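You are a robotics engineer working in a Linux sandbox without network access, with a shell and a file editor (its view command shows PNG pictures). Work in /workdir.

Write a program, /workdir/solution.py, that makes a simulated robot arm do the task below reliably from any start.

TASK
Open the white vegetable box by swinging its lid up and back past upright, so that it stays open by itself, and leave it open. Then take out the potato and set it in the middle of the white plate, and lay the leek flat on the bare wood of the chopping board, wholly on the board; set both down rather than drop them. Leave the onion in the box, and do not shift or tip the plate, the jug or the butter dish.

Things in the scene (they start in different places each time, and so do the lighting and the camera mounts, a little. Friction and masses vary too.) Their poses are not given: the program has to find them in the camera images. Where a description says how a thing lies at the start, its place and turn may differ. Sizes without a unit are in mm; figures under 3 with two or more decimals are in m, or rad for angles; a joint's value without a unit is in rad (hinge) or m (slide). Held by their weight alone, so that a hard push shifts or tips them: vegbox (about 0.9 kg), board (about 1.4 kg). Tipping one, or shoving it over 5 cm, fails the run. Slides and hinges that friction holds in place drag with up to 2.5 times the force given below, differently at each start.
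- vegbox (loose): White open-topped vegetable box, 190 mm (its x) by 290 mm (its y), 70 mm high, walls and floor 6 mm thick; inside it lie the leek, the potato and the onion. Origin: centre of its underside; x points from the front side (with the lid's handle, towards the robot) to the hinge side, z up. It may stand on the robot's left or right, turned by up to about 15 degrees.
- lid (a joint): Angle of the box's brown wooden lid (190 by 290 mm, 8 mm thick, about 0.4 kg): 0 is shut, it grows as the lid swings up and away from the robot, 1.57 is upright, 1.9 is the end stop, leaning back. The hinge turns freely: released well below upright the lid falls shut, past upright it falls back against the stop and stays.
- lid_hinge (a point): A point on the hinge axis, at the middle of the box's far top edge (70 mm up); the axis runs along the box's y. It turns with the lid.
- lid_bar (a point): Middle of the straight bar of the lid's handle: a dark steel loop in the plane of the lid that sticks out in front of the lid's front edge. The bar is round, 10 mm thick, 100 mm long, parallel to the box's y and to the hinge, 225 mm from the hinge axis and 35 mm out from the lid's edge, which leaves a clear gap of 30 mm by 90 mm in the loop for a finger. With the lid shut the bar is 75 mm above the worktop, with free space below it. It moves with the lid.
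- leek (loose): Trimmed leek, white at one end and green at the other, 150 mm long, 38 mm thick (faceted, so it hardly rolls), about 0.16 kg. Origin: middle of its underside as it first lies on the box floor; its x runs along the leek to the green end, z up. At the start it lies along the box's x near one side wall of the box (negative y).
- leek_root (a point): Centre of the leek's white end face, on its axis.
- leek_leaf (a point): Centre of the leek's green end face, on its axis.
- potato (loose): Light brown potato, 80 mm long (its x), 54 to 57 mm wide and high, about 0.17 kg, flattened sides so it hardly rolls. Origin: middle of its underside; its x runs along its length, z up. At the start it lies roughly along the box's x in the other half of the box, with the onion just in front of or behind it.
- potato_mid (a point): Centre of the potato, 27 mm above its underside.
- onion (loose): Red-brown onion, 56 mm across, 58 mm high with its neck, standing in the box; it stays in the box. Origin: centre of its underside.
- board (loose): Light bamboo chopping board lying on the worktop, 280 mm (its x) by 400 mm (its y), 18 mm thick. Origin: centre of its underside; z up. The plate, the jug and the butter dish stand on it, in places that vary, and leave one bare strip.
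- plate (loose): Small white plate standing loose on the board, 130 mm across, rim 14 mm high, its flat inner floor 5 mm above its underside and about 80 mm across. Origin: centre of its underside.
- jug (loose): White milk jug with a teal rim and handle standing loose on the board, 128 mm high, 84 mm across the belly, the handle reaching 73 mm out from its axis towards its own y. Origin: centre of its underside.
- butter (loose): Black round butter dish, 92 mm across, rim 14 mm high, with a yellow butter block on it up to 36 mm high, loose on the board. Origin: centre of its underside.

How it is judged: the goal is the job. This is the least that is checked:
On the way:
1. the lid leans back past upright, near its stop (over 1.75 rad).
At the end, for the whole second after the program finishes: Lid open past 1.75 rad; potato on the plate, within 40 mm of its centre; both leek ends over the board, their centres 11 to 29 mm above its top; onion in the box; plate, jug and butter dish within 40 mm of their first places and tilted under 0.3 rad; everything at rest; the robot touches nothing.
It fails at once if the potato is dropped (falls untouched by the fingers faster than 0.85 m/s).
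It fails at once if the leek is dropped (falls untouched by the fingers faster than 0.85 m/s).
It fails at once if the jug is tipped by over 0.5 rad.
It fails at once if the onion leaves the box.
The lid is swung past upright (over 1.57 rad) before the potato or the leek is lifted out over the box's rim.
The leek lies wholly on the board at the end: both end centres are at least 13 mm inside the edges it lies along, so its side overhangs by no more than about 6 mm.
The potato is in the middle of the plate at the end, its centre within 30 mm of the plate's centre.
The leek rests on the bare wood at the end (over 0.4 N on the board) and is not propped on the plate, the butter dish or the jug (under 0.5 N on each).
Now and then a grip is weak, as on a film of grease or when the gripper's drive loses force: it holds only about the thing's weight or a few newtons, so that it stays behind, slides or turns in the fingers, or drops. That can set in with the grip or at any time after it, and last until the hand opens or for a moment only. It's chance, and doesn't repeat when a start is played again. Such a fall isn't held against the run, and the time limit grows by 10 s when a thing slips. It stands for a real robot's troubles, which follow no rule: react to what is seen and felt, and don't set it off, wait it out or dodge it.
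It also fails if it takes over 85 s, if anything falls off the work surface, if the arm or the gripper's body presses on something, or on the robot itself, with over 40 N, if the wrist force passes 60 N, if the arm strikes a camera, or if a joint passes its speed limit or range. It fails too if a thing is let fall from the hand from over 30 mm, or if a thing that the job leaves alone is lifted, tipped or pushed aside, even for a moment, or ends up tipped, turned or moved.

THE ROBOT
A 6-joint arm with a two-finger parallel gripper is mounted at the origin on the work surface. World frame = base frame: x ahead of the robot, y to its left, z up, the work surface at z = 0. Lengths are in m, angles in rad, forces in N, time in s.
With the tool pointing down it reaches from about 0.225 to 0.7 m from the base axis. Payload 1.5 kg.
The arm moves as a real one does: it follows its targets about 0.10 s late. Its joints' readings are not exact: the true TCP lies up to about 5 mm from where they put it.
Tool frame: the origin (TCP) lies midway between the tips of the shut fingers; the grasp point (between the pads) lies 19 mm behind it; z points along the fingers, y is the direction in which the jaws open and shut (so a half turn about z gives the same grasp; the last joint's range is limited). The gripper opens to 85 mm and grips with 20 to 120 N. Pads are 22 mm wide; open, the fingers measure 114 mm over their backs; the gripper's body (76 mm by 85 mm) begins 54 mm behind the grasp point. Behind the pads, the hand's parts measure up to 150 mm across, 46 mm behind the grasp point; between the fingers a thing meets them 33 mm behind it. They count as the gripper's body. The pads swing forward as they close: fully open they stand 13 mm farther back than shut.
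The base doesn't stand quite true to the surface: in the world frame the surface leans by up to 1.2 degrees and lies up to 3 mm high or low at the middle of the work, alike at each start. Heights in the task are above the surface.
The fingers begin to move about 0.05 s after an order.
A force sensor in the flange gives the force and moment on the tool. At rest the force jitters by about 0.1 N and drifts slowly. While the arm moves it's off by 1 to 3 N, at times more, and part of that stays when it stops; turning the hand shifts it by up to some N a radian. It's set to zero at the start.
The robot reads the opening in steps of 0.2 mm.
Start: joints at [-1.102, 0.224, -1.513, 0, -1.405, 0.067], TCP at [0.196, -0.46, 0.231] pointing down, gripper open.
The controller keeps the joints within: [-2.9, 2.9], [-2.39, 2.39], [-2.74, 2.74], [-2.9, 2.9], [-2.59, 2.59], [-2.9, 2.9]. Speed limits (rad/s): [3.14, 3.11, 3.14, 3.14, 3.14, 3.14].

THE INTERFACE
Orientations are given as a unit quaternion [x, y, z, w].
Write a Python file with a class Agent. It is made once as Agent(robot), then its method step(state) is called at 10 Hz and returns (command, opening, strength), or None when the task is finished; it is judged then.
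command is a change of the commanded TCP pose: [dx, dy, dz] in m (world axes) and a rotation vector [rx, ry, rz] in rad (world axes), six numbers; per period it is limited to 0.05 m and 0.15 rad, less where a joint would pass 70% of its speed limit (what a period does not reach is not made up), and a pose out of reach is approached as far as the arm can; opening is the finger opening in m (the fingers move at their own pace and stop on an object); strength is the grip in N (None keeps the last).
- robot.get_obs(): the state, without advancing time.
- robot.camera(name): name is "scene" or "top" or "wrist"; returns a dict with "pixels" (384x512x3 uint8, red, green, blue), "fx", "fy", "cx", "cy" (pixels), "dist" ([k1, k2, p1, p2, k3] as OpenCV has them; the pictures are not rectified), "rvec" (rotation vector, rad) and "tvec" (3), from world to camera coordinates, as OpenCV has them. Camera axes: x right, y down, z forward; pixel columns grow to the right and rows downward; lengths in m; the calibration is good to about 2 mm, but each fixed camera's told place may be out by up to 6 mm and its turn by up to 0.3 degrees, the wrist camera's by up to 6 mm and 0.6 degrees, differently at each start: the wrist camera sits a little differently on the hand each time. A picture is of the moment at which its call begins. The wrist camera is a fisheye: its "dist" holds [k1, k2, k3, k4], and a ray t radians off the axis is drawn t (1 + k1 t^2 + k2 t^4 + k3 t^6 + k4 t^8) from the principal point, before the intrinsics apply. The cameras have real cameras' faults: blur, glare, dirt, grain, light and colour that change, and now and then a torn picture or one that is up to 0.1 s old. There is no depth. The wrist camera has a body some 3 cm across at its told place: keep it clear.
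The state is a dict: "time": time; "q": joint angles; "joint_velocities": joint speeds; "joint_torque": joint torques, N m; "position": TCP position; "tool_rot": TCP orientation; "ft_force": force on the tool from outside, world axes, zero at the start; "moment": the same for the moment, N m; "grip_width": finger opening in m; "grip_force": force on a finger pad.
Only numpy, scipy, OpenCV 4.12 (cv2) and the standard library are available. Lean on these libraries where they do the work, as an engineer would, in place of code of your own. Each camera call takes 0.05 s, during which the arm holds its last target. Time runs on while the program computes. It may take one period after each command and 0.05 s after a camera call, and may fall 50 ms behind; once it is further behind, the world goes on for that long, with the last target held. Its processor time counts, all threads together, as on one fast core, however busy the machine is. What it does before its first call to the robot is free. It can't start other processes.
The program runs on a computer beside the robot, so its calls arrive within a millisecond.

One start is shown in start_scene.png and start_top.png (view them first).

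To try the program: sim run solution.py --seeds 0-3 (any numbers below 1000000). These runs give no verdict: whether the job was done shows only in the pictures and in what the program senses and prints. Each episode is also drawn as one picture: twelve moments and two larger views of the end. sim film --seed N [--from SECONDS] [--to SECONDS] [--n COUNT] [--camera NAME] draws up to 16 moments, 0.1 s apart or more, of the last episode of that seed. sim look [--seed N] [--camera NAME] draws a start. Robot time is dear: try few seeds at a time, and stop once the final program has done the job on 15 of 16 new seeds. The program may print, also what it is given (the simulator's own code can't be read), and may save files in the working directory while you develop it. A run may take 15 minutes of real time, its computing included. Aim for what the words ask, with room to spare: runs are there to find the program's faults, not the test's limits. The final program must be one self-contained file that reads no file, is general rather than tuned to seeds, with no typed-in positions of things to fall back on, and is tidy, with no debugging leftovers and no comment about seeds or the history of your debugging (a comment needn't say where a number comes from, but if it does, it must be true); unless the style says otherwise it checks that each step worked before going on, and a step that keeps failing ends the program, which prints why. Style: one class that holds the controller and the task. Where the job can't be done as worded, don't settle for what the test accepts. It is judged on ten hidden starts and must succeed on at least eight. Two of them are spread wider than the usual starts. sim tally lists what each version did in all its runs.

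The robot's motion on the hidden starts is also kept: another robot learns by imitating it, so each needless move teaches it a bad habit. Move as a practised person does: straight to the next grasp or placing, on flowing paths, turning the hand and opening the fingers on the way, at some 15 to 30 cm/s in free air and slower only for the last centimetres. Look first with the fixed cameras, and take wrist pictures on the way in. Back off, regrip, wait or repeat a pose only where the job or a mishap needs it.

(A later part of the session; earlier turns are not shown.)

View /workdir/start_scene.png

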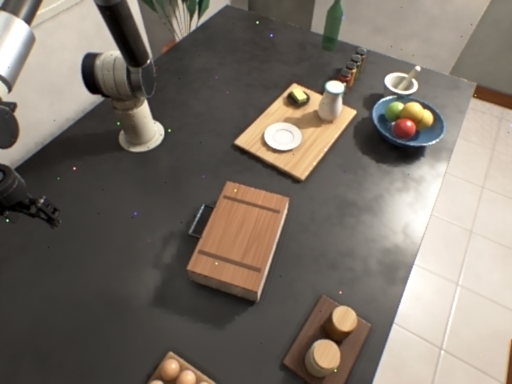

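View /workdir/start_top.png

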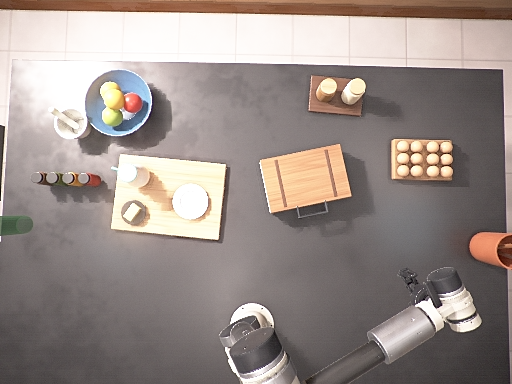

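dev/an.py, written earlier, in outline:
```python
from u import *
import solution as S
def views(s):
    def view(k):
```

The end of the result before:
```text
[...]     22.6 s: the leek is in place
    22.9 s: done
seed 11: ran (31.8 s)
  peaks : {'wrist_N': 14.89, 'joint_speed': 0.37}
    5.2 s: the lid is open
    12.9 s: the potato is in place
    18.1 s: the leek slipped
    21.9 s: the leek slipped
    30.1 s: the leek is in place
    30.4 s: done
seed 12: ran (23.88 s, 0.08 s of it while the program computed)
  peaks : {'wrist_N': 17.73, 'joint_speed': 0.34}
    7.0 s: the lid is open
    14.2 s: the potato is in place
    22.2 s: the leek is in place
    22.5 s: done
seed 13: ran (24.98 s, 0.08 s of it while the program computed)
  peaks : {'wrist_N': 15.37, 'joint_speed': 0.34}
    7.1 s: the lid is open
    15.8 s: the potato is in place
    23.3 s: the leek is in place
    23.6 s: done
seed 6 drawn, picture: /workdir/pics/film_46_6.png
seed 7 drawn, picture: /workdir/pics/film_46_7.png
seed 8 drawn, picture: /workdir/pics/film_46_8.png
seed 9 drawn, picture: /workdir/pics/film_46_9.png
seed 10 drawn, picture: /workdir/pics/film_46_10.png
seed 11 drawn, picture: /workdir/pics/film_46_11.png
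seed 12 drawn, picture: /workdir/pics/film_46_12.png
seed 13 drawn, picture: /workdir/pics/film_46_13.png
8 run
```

```bash
cd /workdir/dev; cat > fin.py <<'E'
from an import *
o=[]
for s in sys.argv[1:]:
    log,ims,LG,things,view,a=views(s);a.things=things;a.lid_open=True
    txt=' '.join('%s%s%.2f'%(n[:2],'?' if kind=='search' else ':',q) for kind,n,k,p0,p,q,_ in LG if ims[k][0]=='wrist')
    try: e,g=a.leek_margins(things['leek'][None,:3],things['leek'][3]);m='pot %.0f edge %.0f gap %.0f'%(1e3*np.linalg.norm(things['potato'][:2]-things['plate'][:2]),e[0]*1e3,g[0]*1e3)
    except Exception as ex: m='-'
    Q=np.array([l[0]['q'] for l in log]);err=np.linalg.norm(log[-1][0]['position']-S.SURFACE_TURN.apply(log[-1][2][:3])-S.SURFACE_ORIGIN)
    print(s,m,'q6max %.1f drift %.1f'%(abs(Q[:,5]).max(),err*1e3),'|',txt)
    w=[k for k in range(len(ims)) if ims[k][0]=='wrist'][-1]
    v=view(len(ims)-1);u=S.project(v,((things['box'][:3]+things['board'][:3])/2)[None])[0].astype(int)
    im=np.pad(ims[-1][2]['pixels'],((100,100),(100,100),(0,0)))[u[1]+100-125:u[1]+100+125,u[0]+100-125:u[0]+100+125]
    im=np.hstack([up(im,1.34)[:335],up(ims[w][2]['pixels'][20:300,90:420],1.2)[:335,:340]]).copy();cv2.putText(im,s,(5,20),0,.7,(255,0,0),2);o.append(im)
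mont(o,3,'a')
E
python3 fin.py 6 7 8 9 10 11 12 13; python3 - <<'E'
from an import *
mont([plot(RUN(s)[0],s) for s in (8,11)],1,'b')
for s,a,b in((8,8.5,9.9),(11,16.6,18.2),(11,20.6,22)):
  for st,c,h,_ in RUN(s)[0]:
    if a<st['time']<b: print(s,'%.1f'%st['time'],h[:3],st['ft_force'].round(1),round(st['grip_width'],4),round(st['grip_force'],1))
E
```

View /workdir/pics/a.png

View /workdir/pics/b.png

```text
6 pot 4 edge 44 gap 44 q6max 2.2 drift 0.6 | bo:0.97 bo:1.00 on?0.71 on:1.00 po?0.65 po:0.93 le?0.70 le:0.91 po:0.95 po:0.89 pl:1.00 pl:1.00 po:0.44 po?0.64 po:0.91 le:0.92 le:0.88 bo:0.93 le:0.82
7 pot 14 edge 35 gap 33 q6max 2.7 drift 0.5 | bo:1.00 bo:0.97 on?0.65 on:1.00 po?0.68 po:1.00 le?0.61 le:0.91 po:1.00 po:1.00 pl:1.00 pl:1.00 po:0.82 le:0.94 le:0.88 bo:0.87 le:0.86
8 pot 7 edge 29 gap 31 q6max 1.2 drift 0.6 | bo:0.97 bo:0.97 on?0.68 on:1.00 po?0.73 po:1.00 le?0.62 le:0.90 po:1.00 po:1.00 po?0.75 po:1.00 po:1.00 po:1.00 pl:0.74 pl:1.00 po:0.83 le:0.95 le:0.89 bo:0.85 le:0.88
9 pot 6 edge 44 gap 37 q6max 2.1 drift 0.3 | bo:0.97 bo:0.97 on?0.57 on:0.92 po?0.64 po:1.00 le?0.52 le:0.88 po:1.00 po:1.00 pl:1.00 pl:1.00 po:0.75 le:0.91 le:0.91 bo:0.87 le:0.84
10 pot 10 edge 24 gap 23 q6max 1.6 drift 0.5 | bo:0.97 bo:0.97 on?0.73 on:0.92 po?0.71 po:1.00 le?0.71 le:0.97 po:1.00 po:1.00 pl:1.00 pl:1.00 po:0.77 le:0.89 le:0.88 bo:0.82 le:0.91
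11 pot 10 edge 35 gap 32 q6max 1.8 drift 0.6 | bo:0.93 bo:0.97 on?0.70 on:1.00 po?0.74 po:1.00 le?0.60 le:0.88 po:1.00 po:0.94 pl:1.00 pl:1.00 po:0.72 le:0.91 le:0.89 le?0.60 le:0.81 le:0.87 le:0.88 le?0.59 le:0.81 le:0.87 le:0.87 bo:0.74 le:0.88
12 pot 4 edge 40 gap 37 q6max 2.5 drift 1.3 | bo:0.97 bo:0.97 on?0.71 on:1.00 po?0.71 po:0.91 le?0.68 le:0.95 po:0.97 po:0.98 pl:0.96 pl:1.00 po:0.70 le:0.90 le:0.94 bo:0.83 le:0.90
13 pot 5 edge 38 gap 41 q6max 2.4 drift 1.2 | bo:1.00 bo:0.97 on?0.69 on:1.00 po?0.74 po:1.00 le?0.64 le:0.90 po:1.00 po:1.00 pl:1.00 pl:1.00 po:0.50 po?0.76 po:0.98 le:0.96 le:0.90 bo:0.82 le:0.90
8 8.6 [ 0.5667 -0.0746  0.018 ] [3.8 0.1 1.6] 0.0602 0.3
8 8.7 [ 0.5667 -0.0746  0.018 ] [1.1 0.5 9.4] 0.0536 26.5
8 8.8 [ 0.5667 -0.0746  0.0229] [1.  0.3 9.6] 0.0536 26.5
8 8.9 [ 0.5667 -0.0746  0.0333] [ 4.6  1.  -0.1] 0.0537 18.1
8 9.0 [ 0.5667 -0.0746  0.0494] [ 5.1 -0.4 -1. ] 0.0539 6.6
8 9.1 [ 0.5666 -0.0742  0.0707] [ 3.9 -0.7 -1.1] 0.0539 4.8
8 9.2 [ 0.566  -0.0713  0.0892] [ 3.6  0.5 -1.1] 0.0502 0.0
8 9.3 [ 0.5656 -0.0695  0.1003] [4.7 0.9 1. ] 0.0348 0.0
8 9.4 [ 0.5655 -0.0688  0.1049] [5.4 0.4 0.6] 0.0187 0.0
8 9.5 [ 0.5655 -0.0688  0.1049] [3.  2.1 0.6] 0.0026 0.0
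8 9.6 [ 0.5655 -0.0688  0.1049] [4.8 1.  0.9] 0.0059 0.0
8 9.7 [ 0.5655 -0.0688  0.1049] [4.  0.3 0.2] 0.0208 0.0
8 9.8 [ 0.5655 -0.0688  0.1049] [4.3 0.3 0.7] 0.0359 0.0
11 16.7 [ 0.4454 -0.3968  0.0181] [0.4 0.7 1.5] 0.06 0.0
11 16.8 [ 0.4454 -0.3968  0.014 ] [ 0.7 -0.1  0. ] 0.06 0.0
11 16.9 [ 0.4454 -0.3968  0.014 ] [1.2 0.8 1.1] 0.06 0.0
11 17.0 [ 0.4454 -0.3968  0.014 ] [1.1 0.6 0. ] 0.0541 0.0
11 17.1 [ 0.4454 -0.3968  0.014 ] [ 1.1 -0.2  1.2] 0.0394 0.2
11 17.2 [ 0.4454 -0.3968  0.019 ] [ 0.7 -0.6  5.1] 0.0374 23.1
11 17.3 [ 0.4454 -0.3968  0.0296] [ 0.6 -0.5  5.3] 0.0374 23.1
11 17.4 [ 0.4454 -0.3968  0.0461] [ 1.  -0.7 -0.8] 0.0378 9.3
11 17.5 [ 0.4454 -0.3966  0.0679] [ 0.9 -0.1 -0.9] 0.0378 4.9
11 17.6 [ 0.4453 -0.3941  0.0874] [ 2.3  0.9 -0.4] 0.0294 0.0
11 17.7 [ 0.4452 -0.3926  0.0991] [ 1.2 -0.8  0.1] 0.0133 0.0
11 17.8 [ 0.4452 -0.392   0.104 ] [ 2.  -0.   2.5] 0.0002 0.0
11 17.9 [ 0.4452 -0.392   0.104 ] [0.5 0.1 2.5] 0.0 0.0
11 18.0 [ 0.4452 -0.392   0.104 ] [ 1.1 -0.6  0.2] 0.0059 0.0
11 18.1 [ 0.4452 -0.392   0.104 ] [ 1.  -0.1 -0.1] 0.0208 0.0
11 20.7 [ 0.4439 -0.3945  0.014 ] [0.8 0.4 0.4] 0.05 0.0
11 20.8 [ 0.4439 -0.3945  0.014 ] [0.7 0.7 0.7] 0.0441 0.0
11 20.9 [ 0.4439 -0.3945  0.014 ] [-1.1  0.5  9. ] 0.0374 23.4
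11 21.0 [ 0.4439 -0.3945  0.019 ] [-0.9  0.7  9.1] 0.0374 23.4
11 21.1 [ 0.4439 -0.3945  0.0295] [ 0.3  0.2 -0.4] 0.0376 18.1
11 21.2 [ 0.4439 -0.3945  0.0459] [ 2.2  0.3 -0.3] 0.038 4.1
11 21.3 [ 0.4439 -0.3943  0.0677] [ 1.9  0.3 -1.1] 0.038 2.8
11 21.4 [ 0.4438 -0.3919  0.0871] [ 1.5 -0.4 -0.3] 0.0294 0.0
11 21.5 [ 0.4437 -0.3904  0.0988] [ 1.7 -0.9 -0.1] 0.0133 0.0
11 21.6 [ 0.4437 -0.3898  0.1037] [ 1.3 -0.7 -0.3] 0.0002 0.0
11 21.7 [ 0.4437 -0.3898  0.1037] [0.4 0.9 0.7] 0.0 0.0
11 21.8 [ 0.4437 -0.3898  0.1037] [ 0.6 -0.1  0.8] 0.0059 0.0
11 21.9 [ 0.4437 -0.3898  0.1037] [0.6 0.5 0.2] 0.0208 0.0
```

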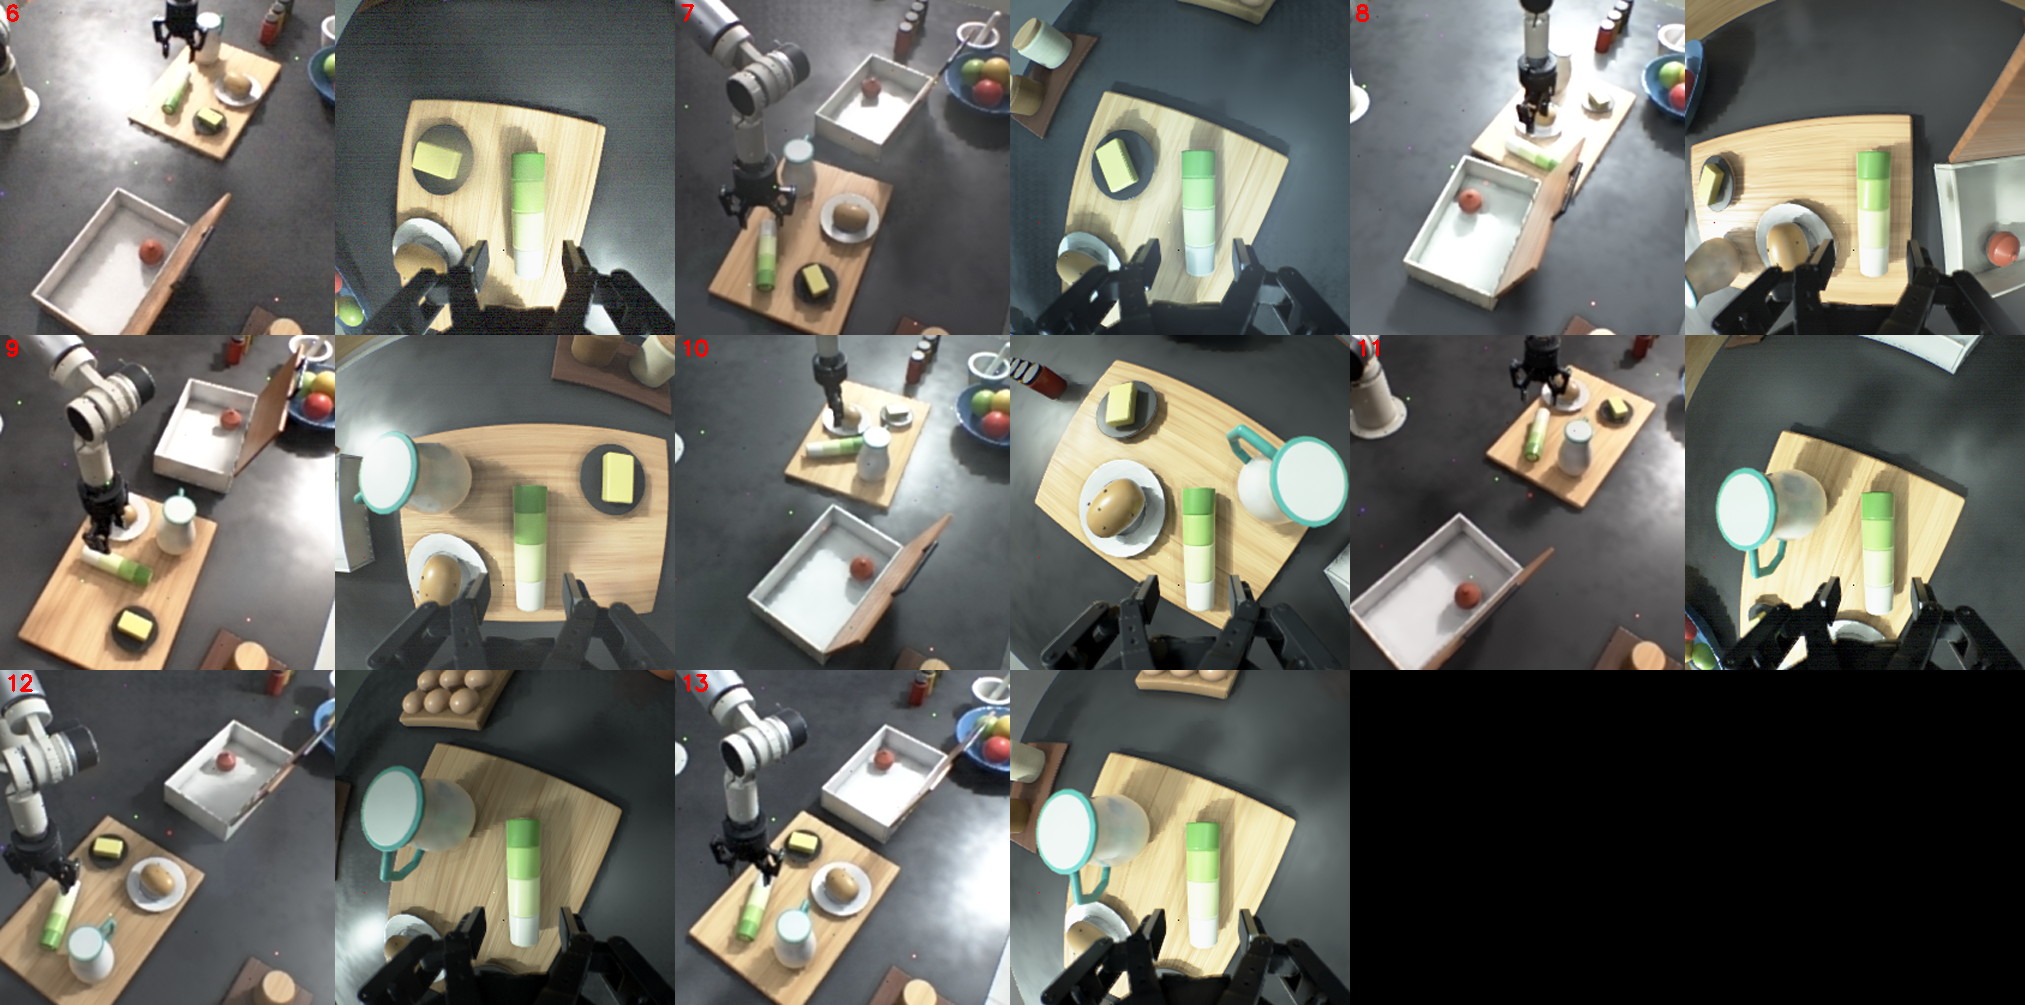

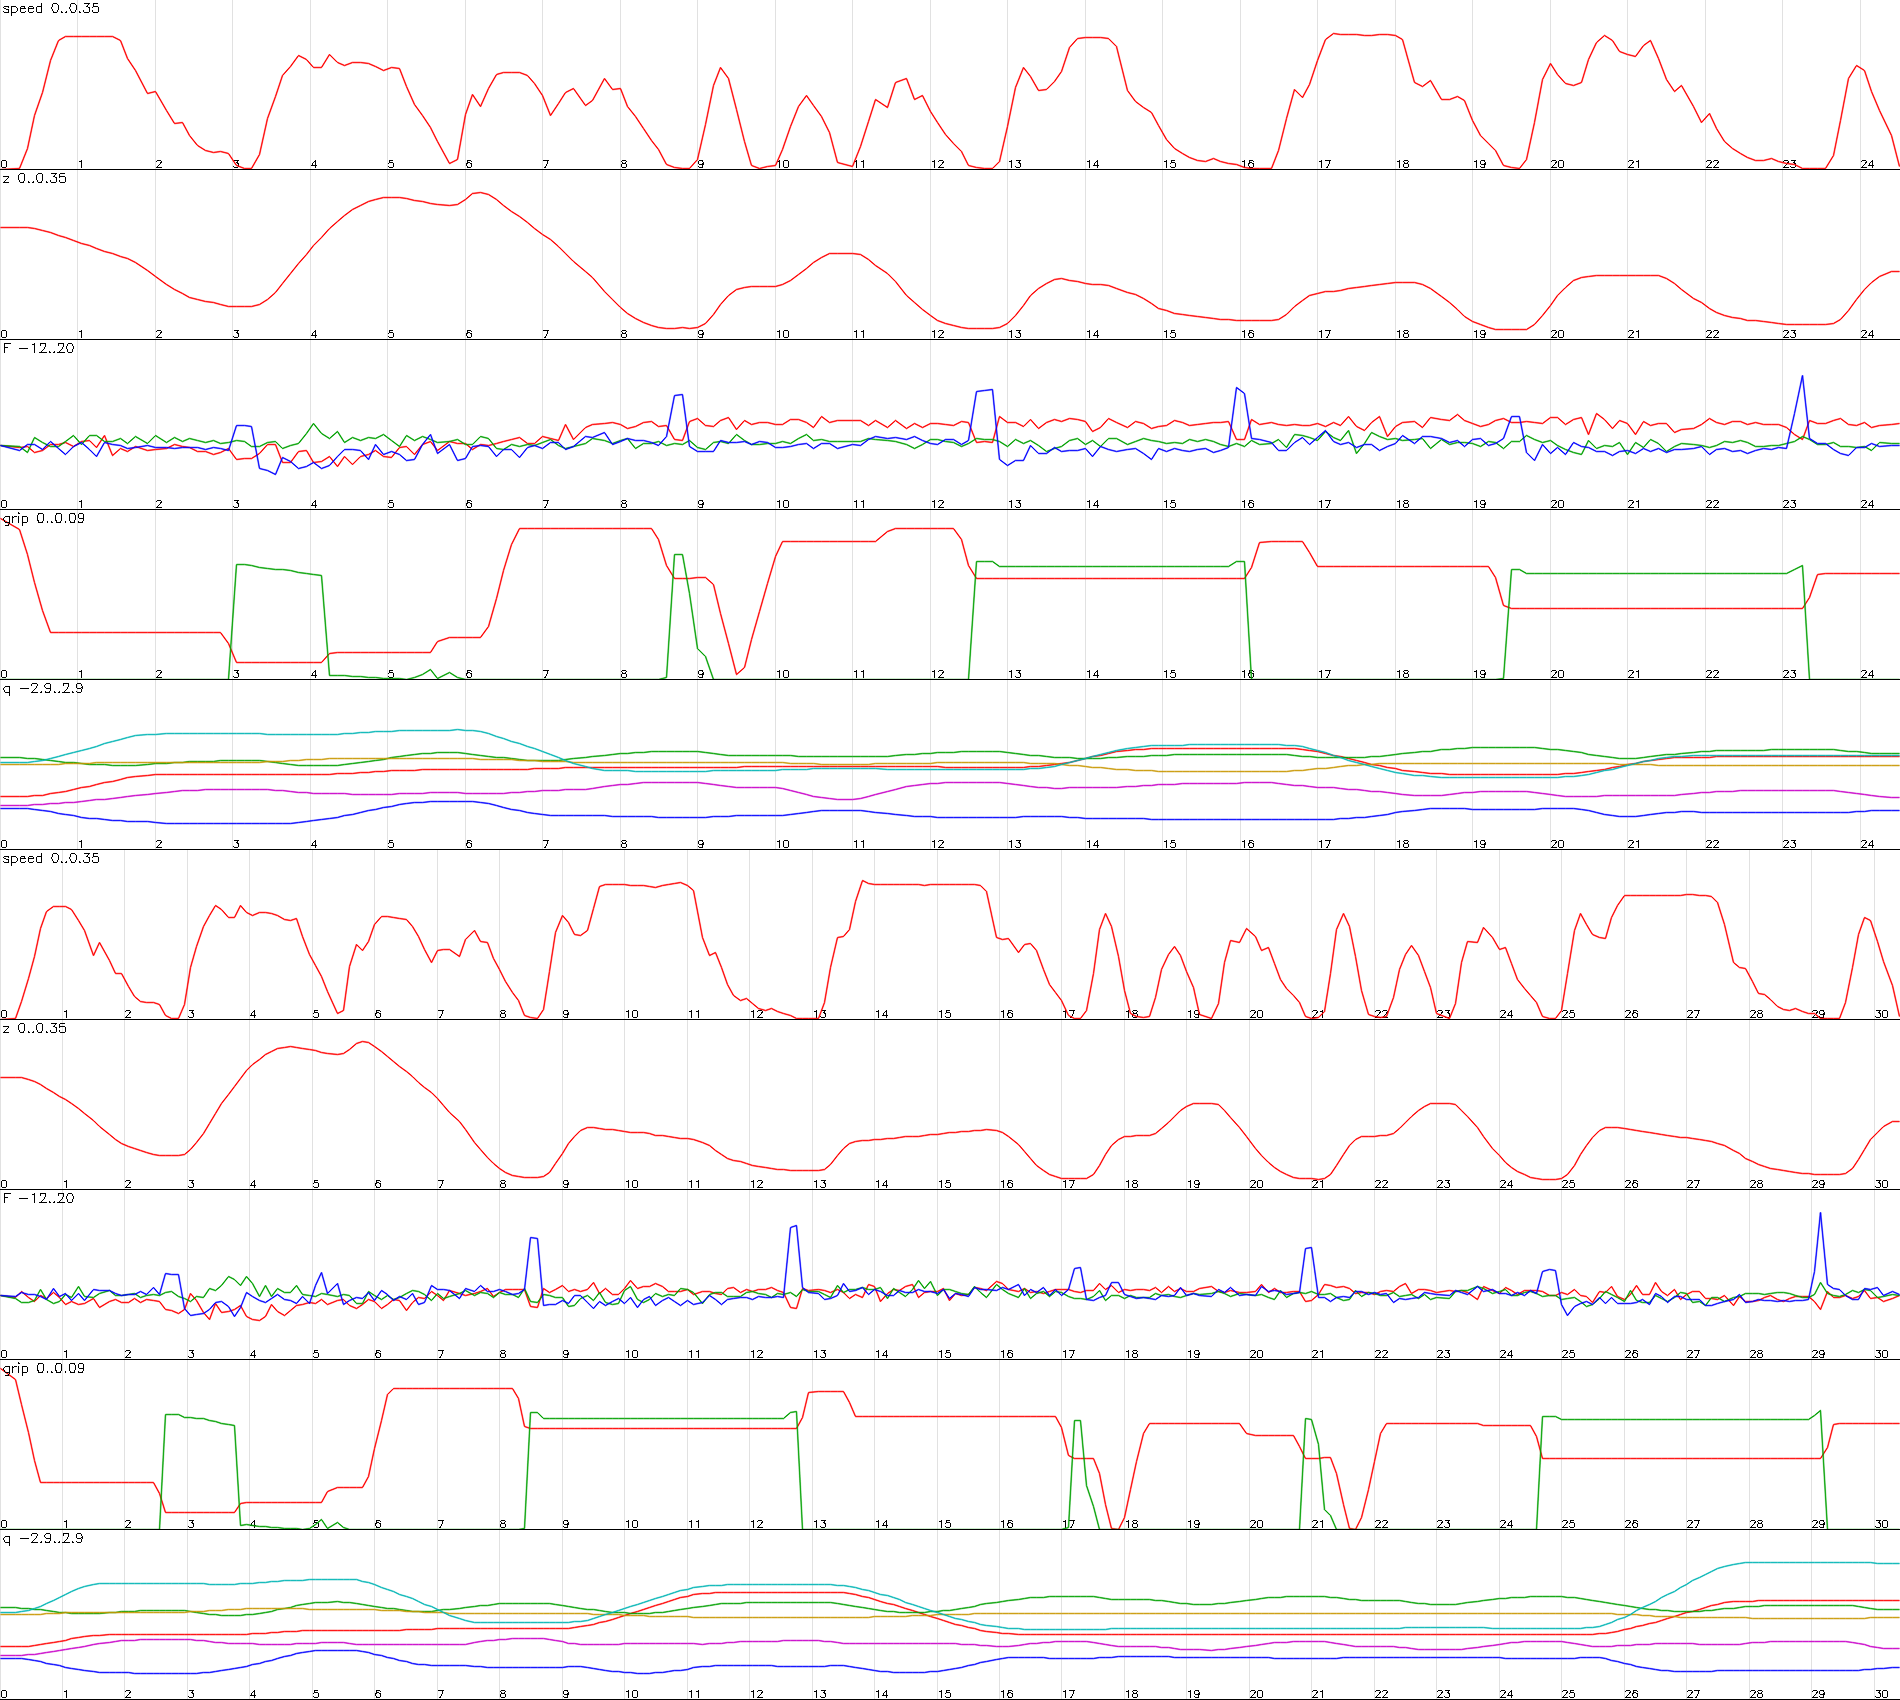

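```bash
cd /workdir/dev; python3 - <<'E'
from an import *
o=[]
for s in range(6,14):
  log,ims,LG,things,view,a=views(s)
  i=[i for i,l in enumerate(LG) if l[1]=='potato' and l[6] is not None and l[6][0]==.022][0]
  kind,n,k,p0,p,q,r=LG[i];v=view(k);pl=LG[i-1][4]
  print(s,'plate shift',(LG[i-1][4]-LG[i-1][3])[:3]*1e3,'pot',(p-p0)*1e3,round(q,2),[((x-p0)*1e3).round(1).tolist()+[round(y,2)] for x,y in [S.refine(n,v,p0,(.02,.01,.008,.12))]])
  o.append(draw(S,v,{'potato':p,'plate':pl},3)[380:900,490:990])
mont(o,4,'a')
E
```

View /workdir/pics/a.png

```text
6 plate shift [ 0.6695  1.3054 -5.7474] pot [ 2.9944  0.0887  0.     -4.7777] 0.44 [[0.6, 0.1, -6.5, 17.9, np.float64(0.62)]]
7 plate shift [-0.7247  7.7749 -6.226 ] pot [  4.3687   0.864    0.     -77.6715] 0.82 [[5.3, 0.6, -6.2, 21.4, np.float64(0.98)]]
8 plate shift [ 0.9666  2.3516 -5.8677] pot [  3.7116   0.7784   0.     -83.2445] 0.83 [[3.9, 0.5, -6.2, 20.5, np.float64(0.95)]]
9 plate shift [ 0.3349  0.2396 -6.3593] pot [ 1.067  -1.5405  0.     99.2356] 0.75 [[1.0, -0.1, -5.7, 6.1, np.float64(0.9)]]
10 plate shift [ 0.3386  2.4057 -6.6523] pot [  2.3999  -2.8011   0.     154.005 ] 0.77 [[1.7, 0.9, -9.4, 0.8, np.float64(0.95)]]
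11 plate shift [ 0.9193  1.9022 -6.6312] pot [  2.2124  -2.0217   0.     123.1278] 0.72 [[1.3, -0.1, -7.9, 7.9, np.float64(0.9)]]
12 plate shift [ 2.582  -1.2527 -5.1693] pot [   6.4628    0.1978    0.     -114.9203] 0.7 [[6.8, 0.1, -6.6, -4.5, np.float64(0.9)]]
13 plate shift [ 1.8465  0.2955 -5.2693] pot [ 3.372  -1.7203  0.     13.6975] 0.5 [[3.6, -1.6, -5.9, 21.0, np.float64(0.95)]]
```

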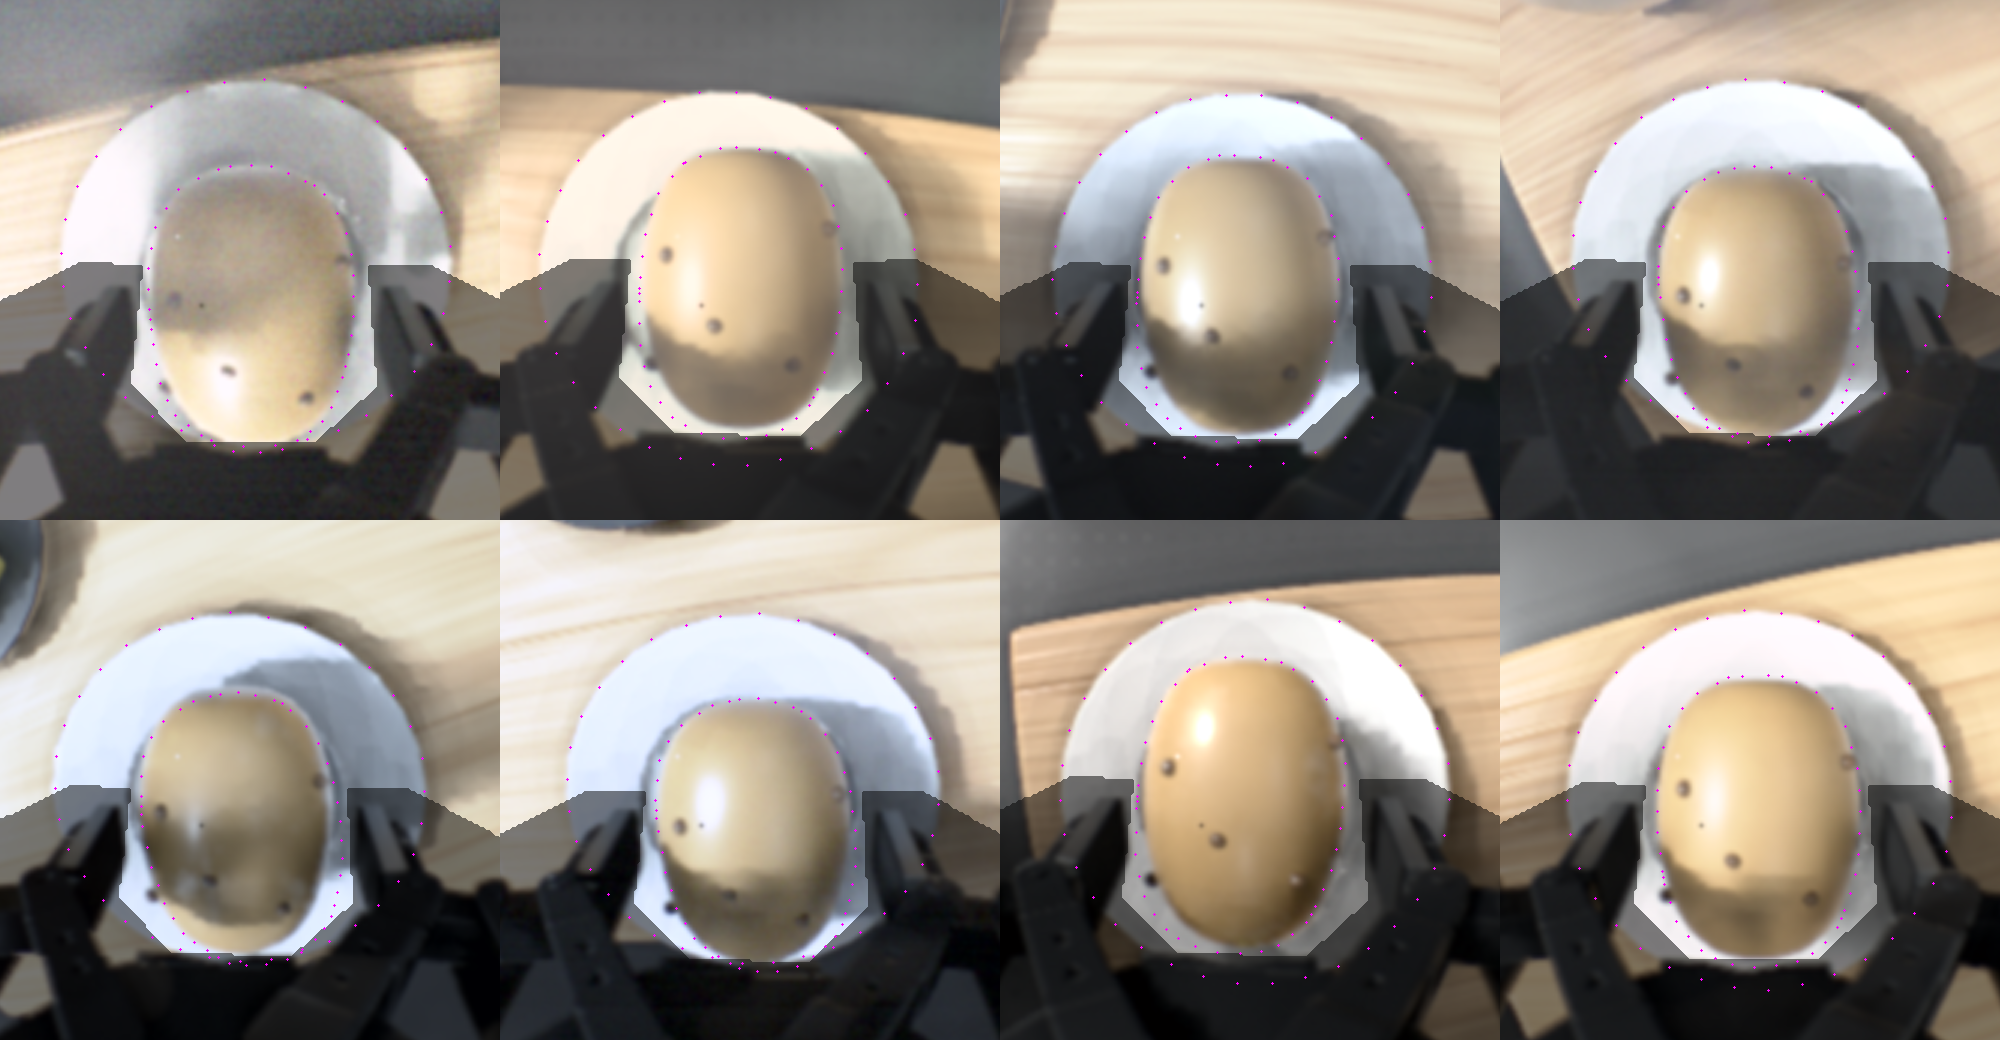

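```bash
cd /workdir/dev; cat > bias.py <<'E'
from an import *
for d in ([0,0,0],[.002,0,-.003],[.003,0,-.006],[.005,0,-.006],[.007,0,-.006]):
  R={k:[] for k in('boxz','platez','platez2','potz','potz2','rel','leekrel','inhand','leekz','mount','boxxy')}
  for s in range(6,14):
    log,ims,LG,things,view,a=views(s);a.mount=a.mount+d;R['mount'].append(a.mount)
    W=[l for l in LG if l[0]=='refine' and ims[l[2]][0]=='wrist']
    def fit(l,z=.01):
        p0=l[4].copy();p0[2]=l[3][2];p=S.refine(l[1],view(l[2]),p0,(.01,.01,z,.1*(l[1]!='plate')))[0];return p,p[2]-p0[2]
    g=lambda n:[l for l in W if l[1]==n]
    b=fit(g('box')[1]);R['boxz'].append(b[1]);R['boxxy'].append((b[0]-g('box')[0][3])[:2])
    R['platez'].append(fit(g('plate')[0])[1]);R['platez2'].append(fit(g('plate')[1])[1])
    R['rel'].append(S.into_frame(b[0],fit(g('potato')[2],0)[0][:3])-S.into_frame(b[0],fit(g('potato')[0],0)[0][:3]))
    R['leekrel'].append(S.into_frame(b[0],fit(g('leek')[2],0)[0][:3])-S.into_frame(b[0],fit(g('leek')[0],0)[0][:3]))
    R['potz'].append(fit(g('potato')[2])[1]);R['leekz'].append(fit(g('leek')[2])[1])
    R['potz2'].append(fit([l for l in g('potato') if l[6][0]==.022][0])[1])
  print(d,' '.join('%s %s'%(k,(np.median(v,0)*1e3).round(1)) for k,v in R.items() if v))
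E
python3 bias.py
```

```text
[0, 0, 0] boxz -6.2 platez -2.6 platez2 -6.1 potz -6.2 potz2 -6.2 rel [-3.6 -0.6  0. ] leekrel [-4.  -1.6  0. ] leekz -8.6 mount [-1.5  0.4  6.4] boxxy [-0.5  5. ]
[0.002, 0, -0.003] boxz -3.2 platez -0.5 platez2 -2.8 potz -3.0 potz2 -2.9 rel [-0.8  0.6  0. ] leekrel [-0.5  0.4  0. ] leekz -5.5 mount [0.5 0.4 3.4] boxxy [-1.2  3.2]
[0.003, 0, -0.006] boxz -0.4 platez 2.2 platez2 0.8 potz -0.1 potz2 -0.1 rel [1.1 1.1 0. ] leekrel [1.9 1.5 0. ] leekz -2.5 mount [1.5 0.4 0.4] boxxy [-1.7  2.2]
[0.005, 0, -0.006] boxz -0.2 platez 2.5 platez2 0.6 potz 0.3 potz2 0.4 rel [3.  2.9 0. ] leekrel [3.8 3.4 0. ] leekz -2.2 mount [3.5 0.4 0.4] boxxy [-2.   0.2]
[0.007, 0, -0.006] boxz -0.1 platez 3.1 platez2 1.2 potz 0.8 potz2 0.8 rel [4.8 4.7 0. ] leekrel [5.8 5.3 0. ] leekz -1.9 mount [5.5 0.4 0.4] boxxy [-2.4 -1.7]
```

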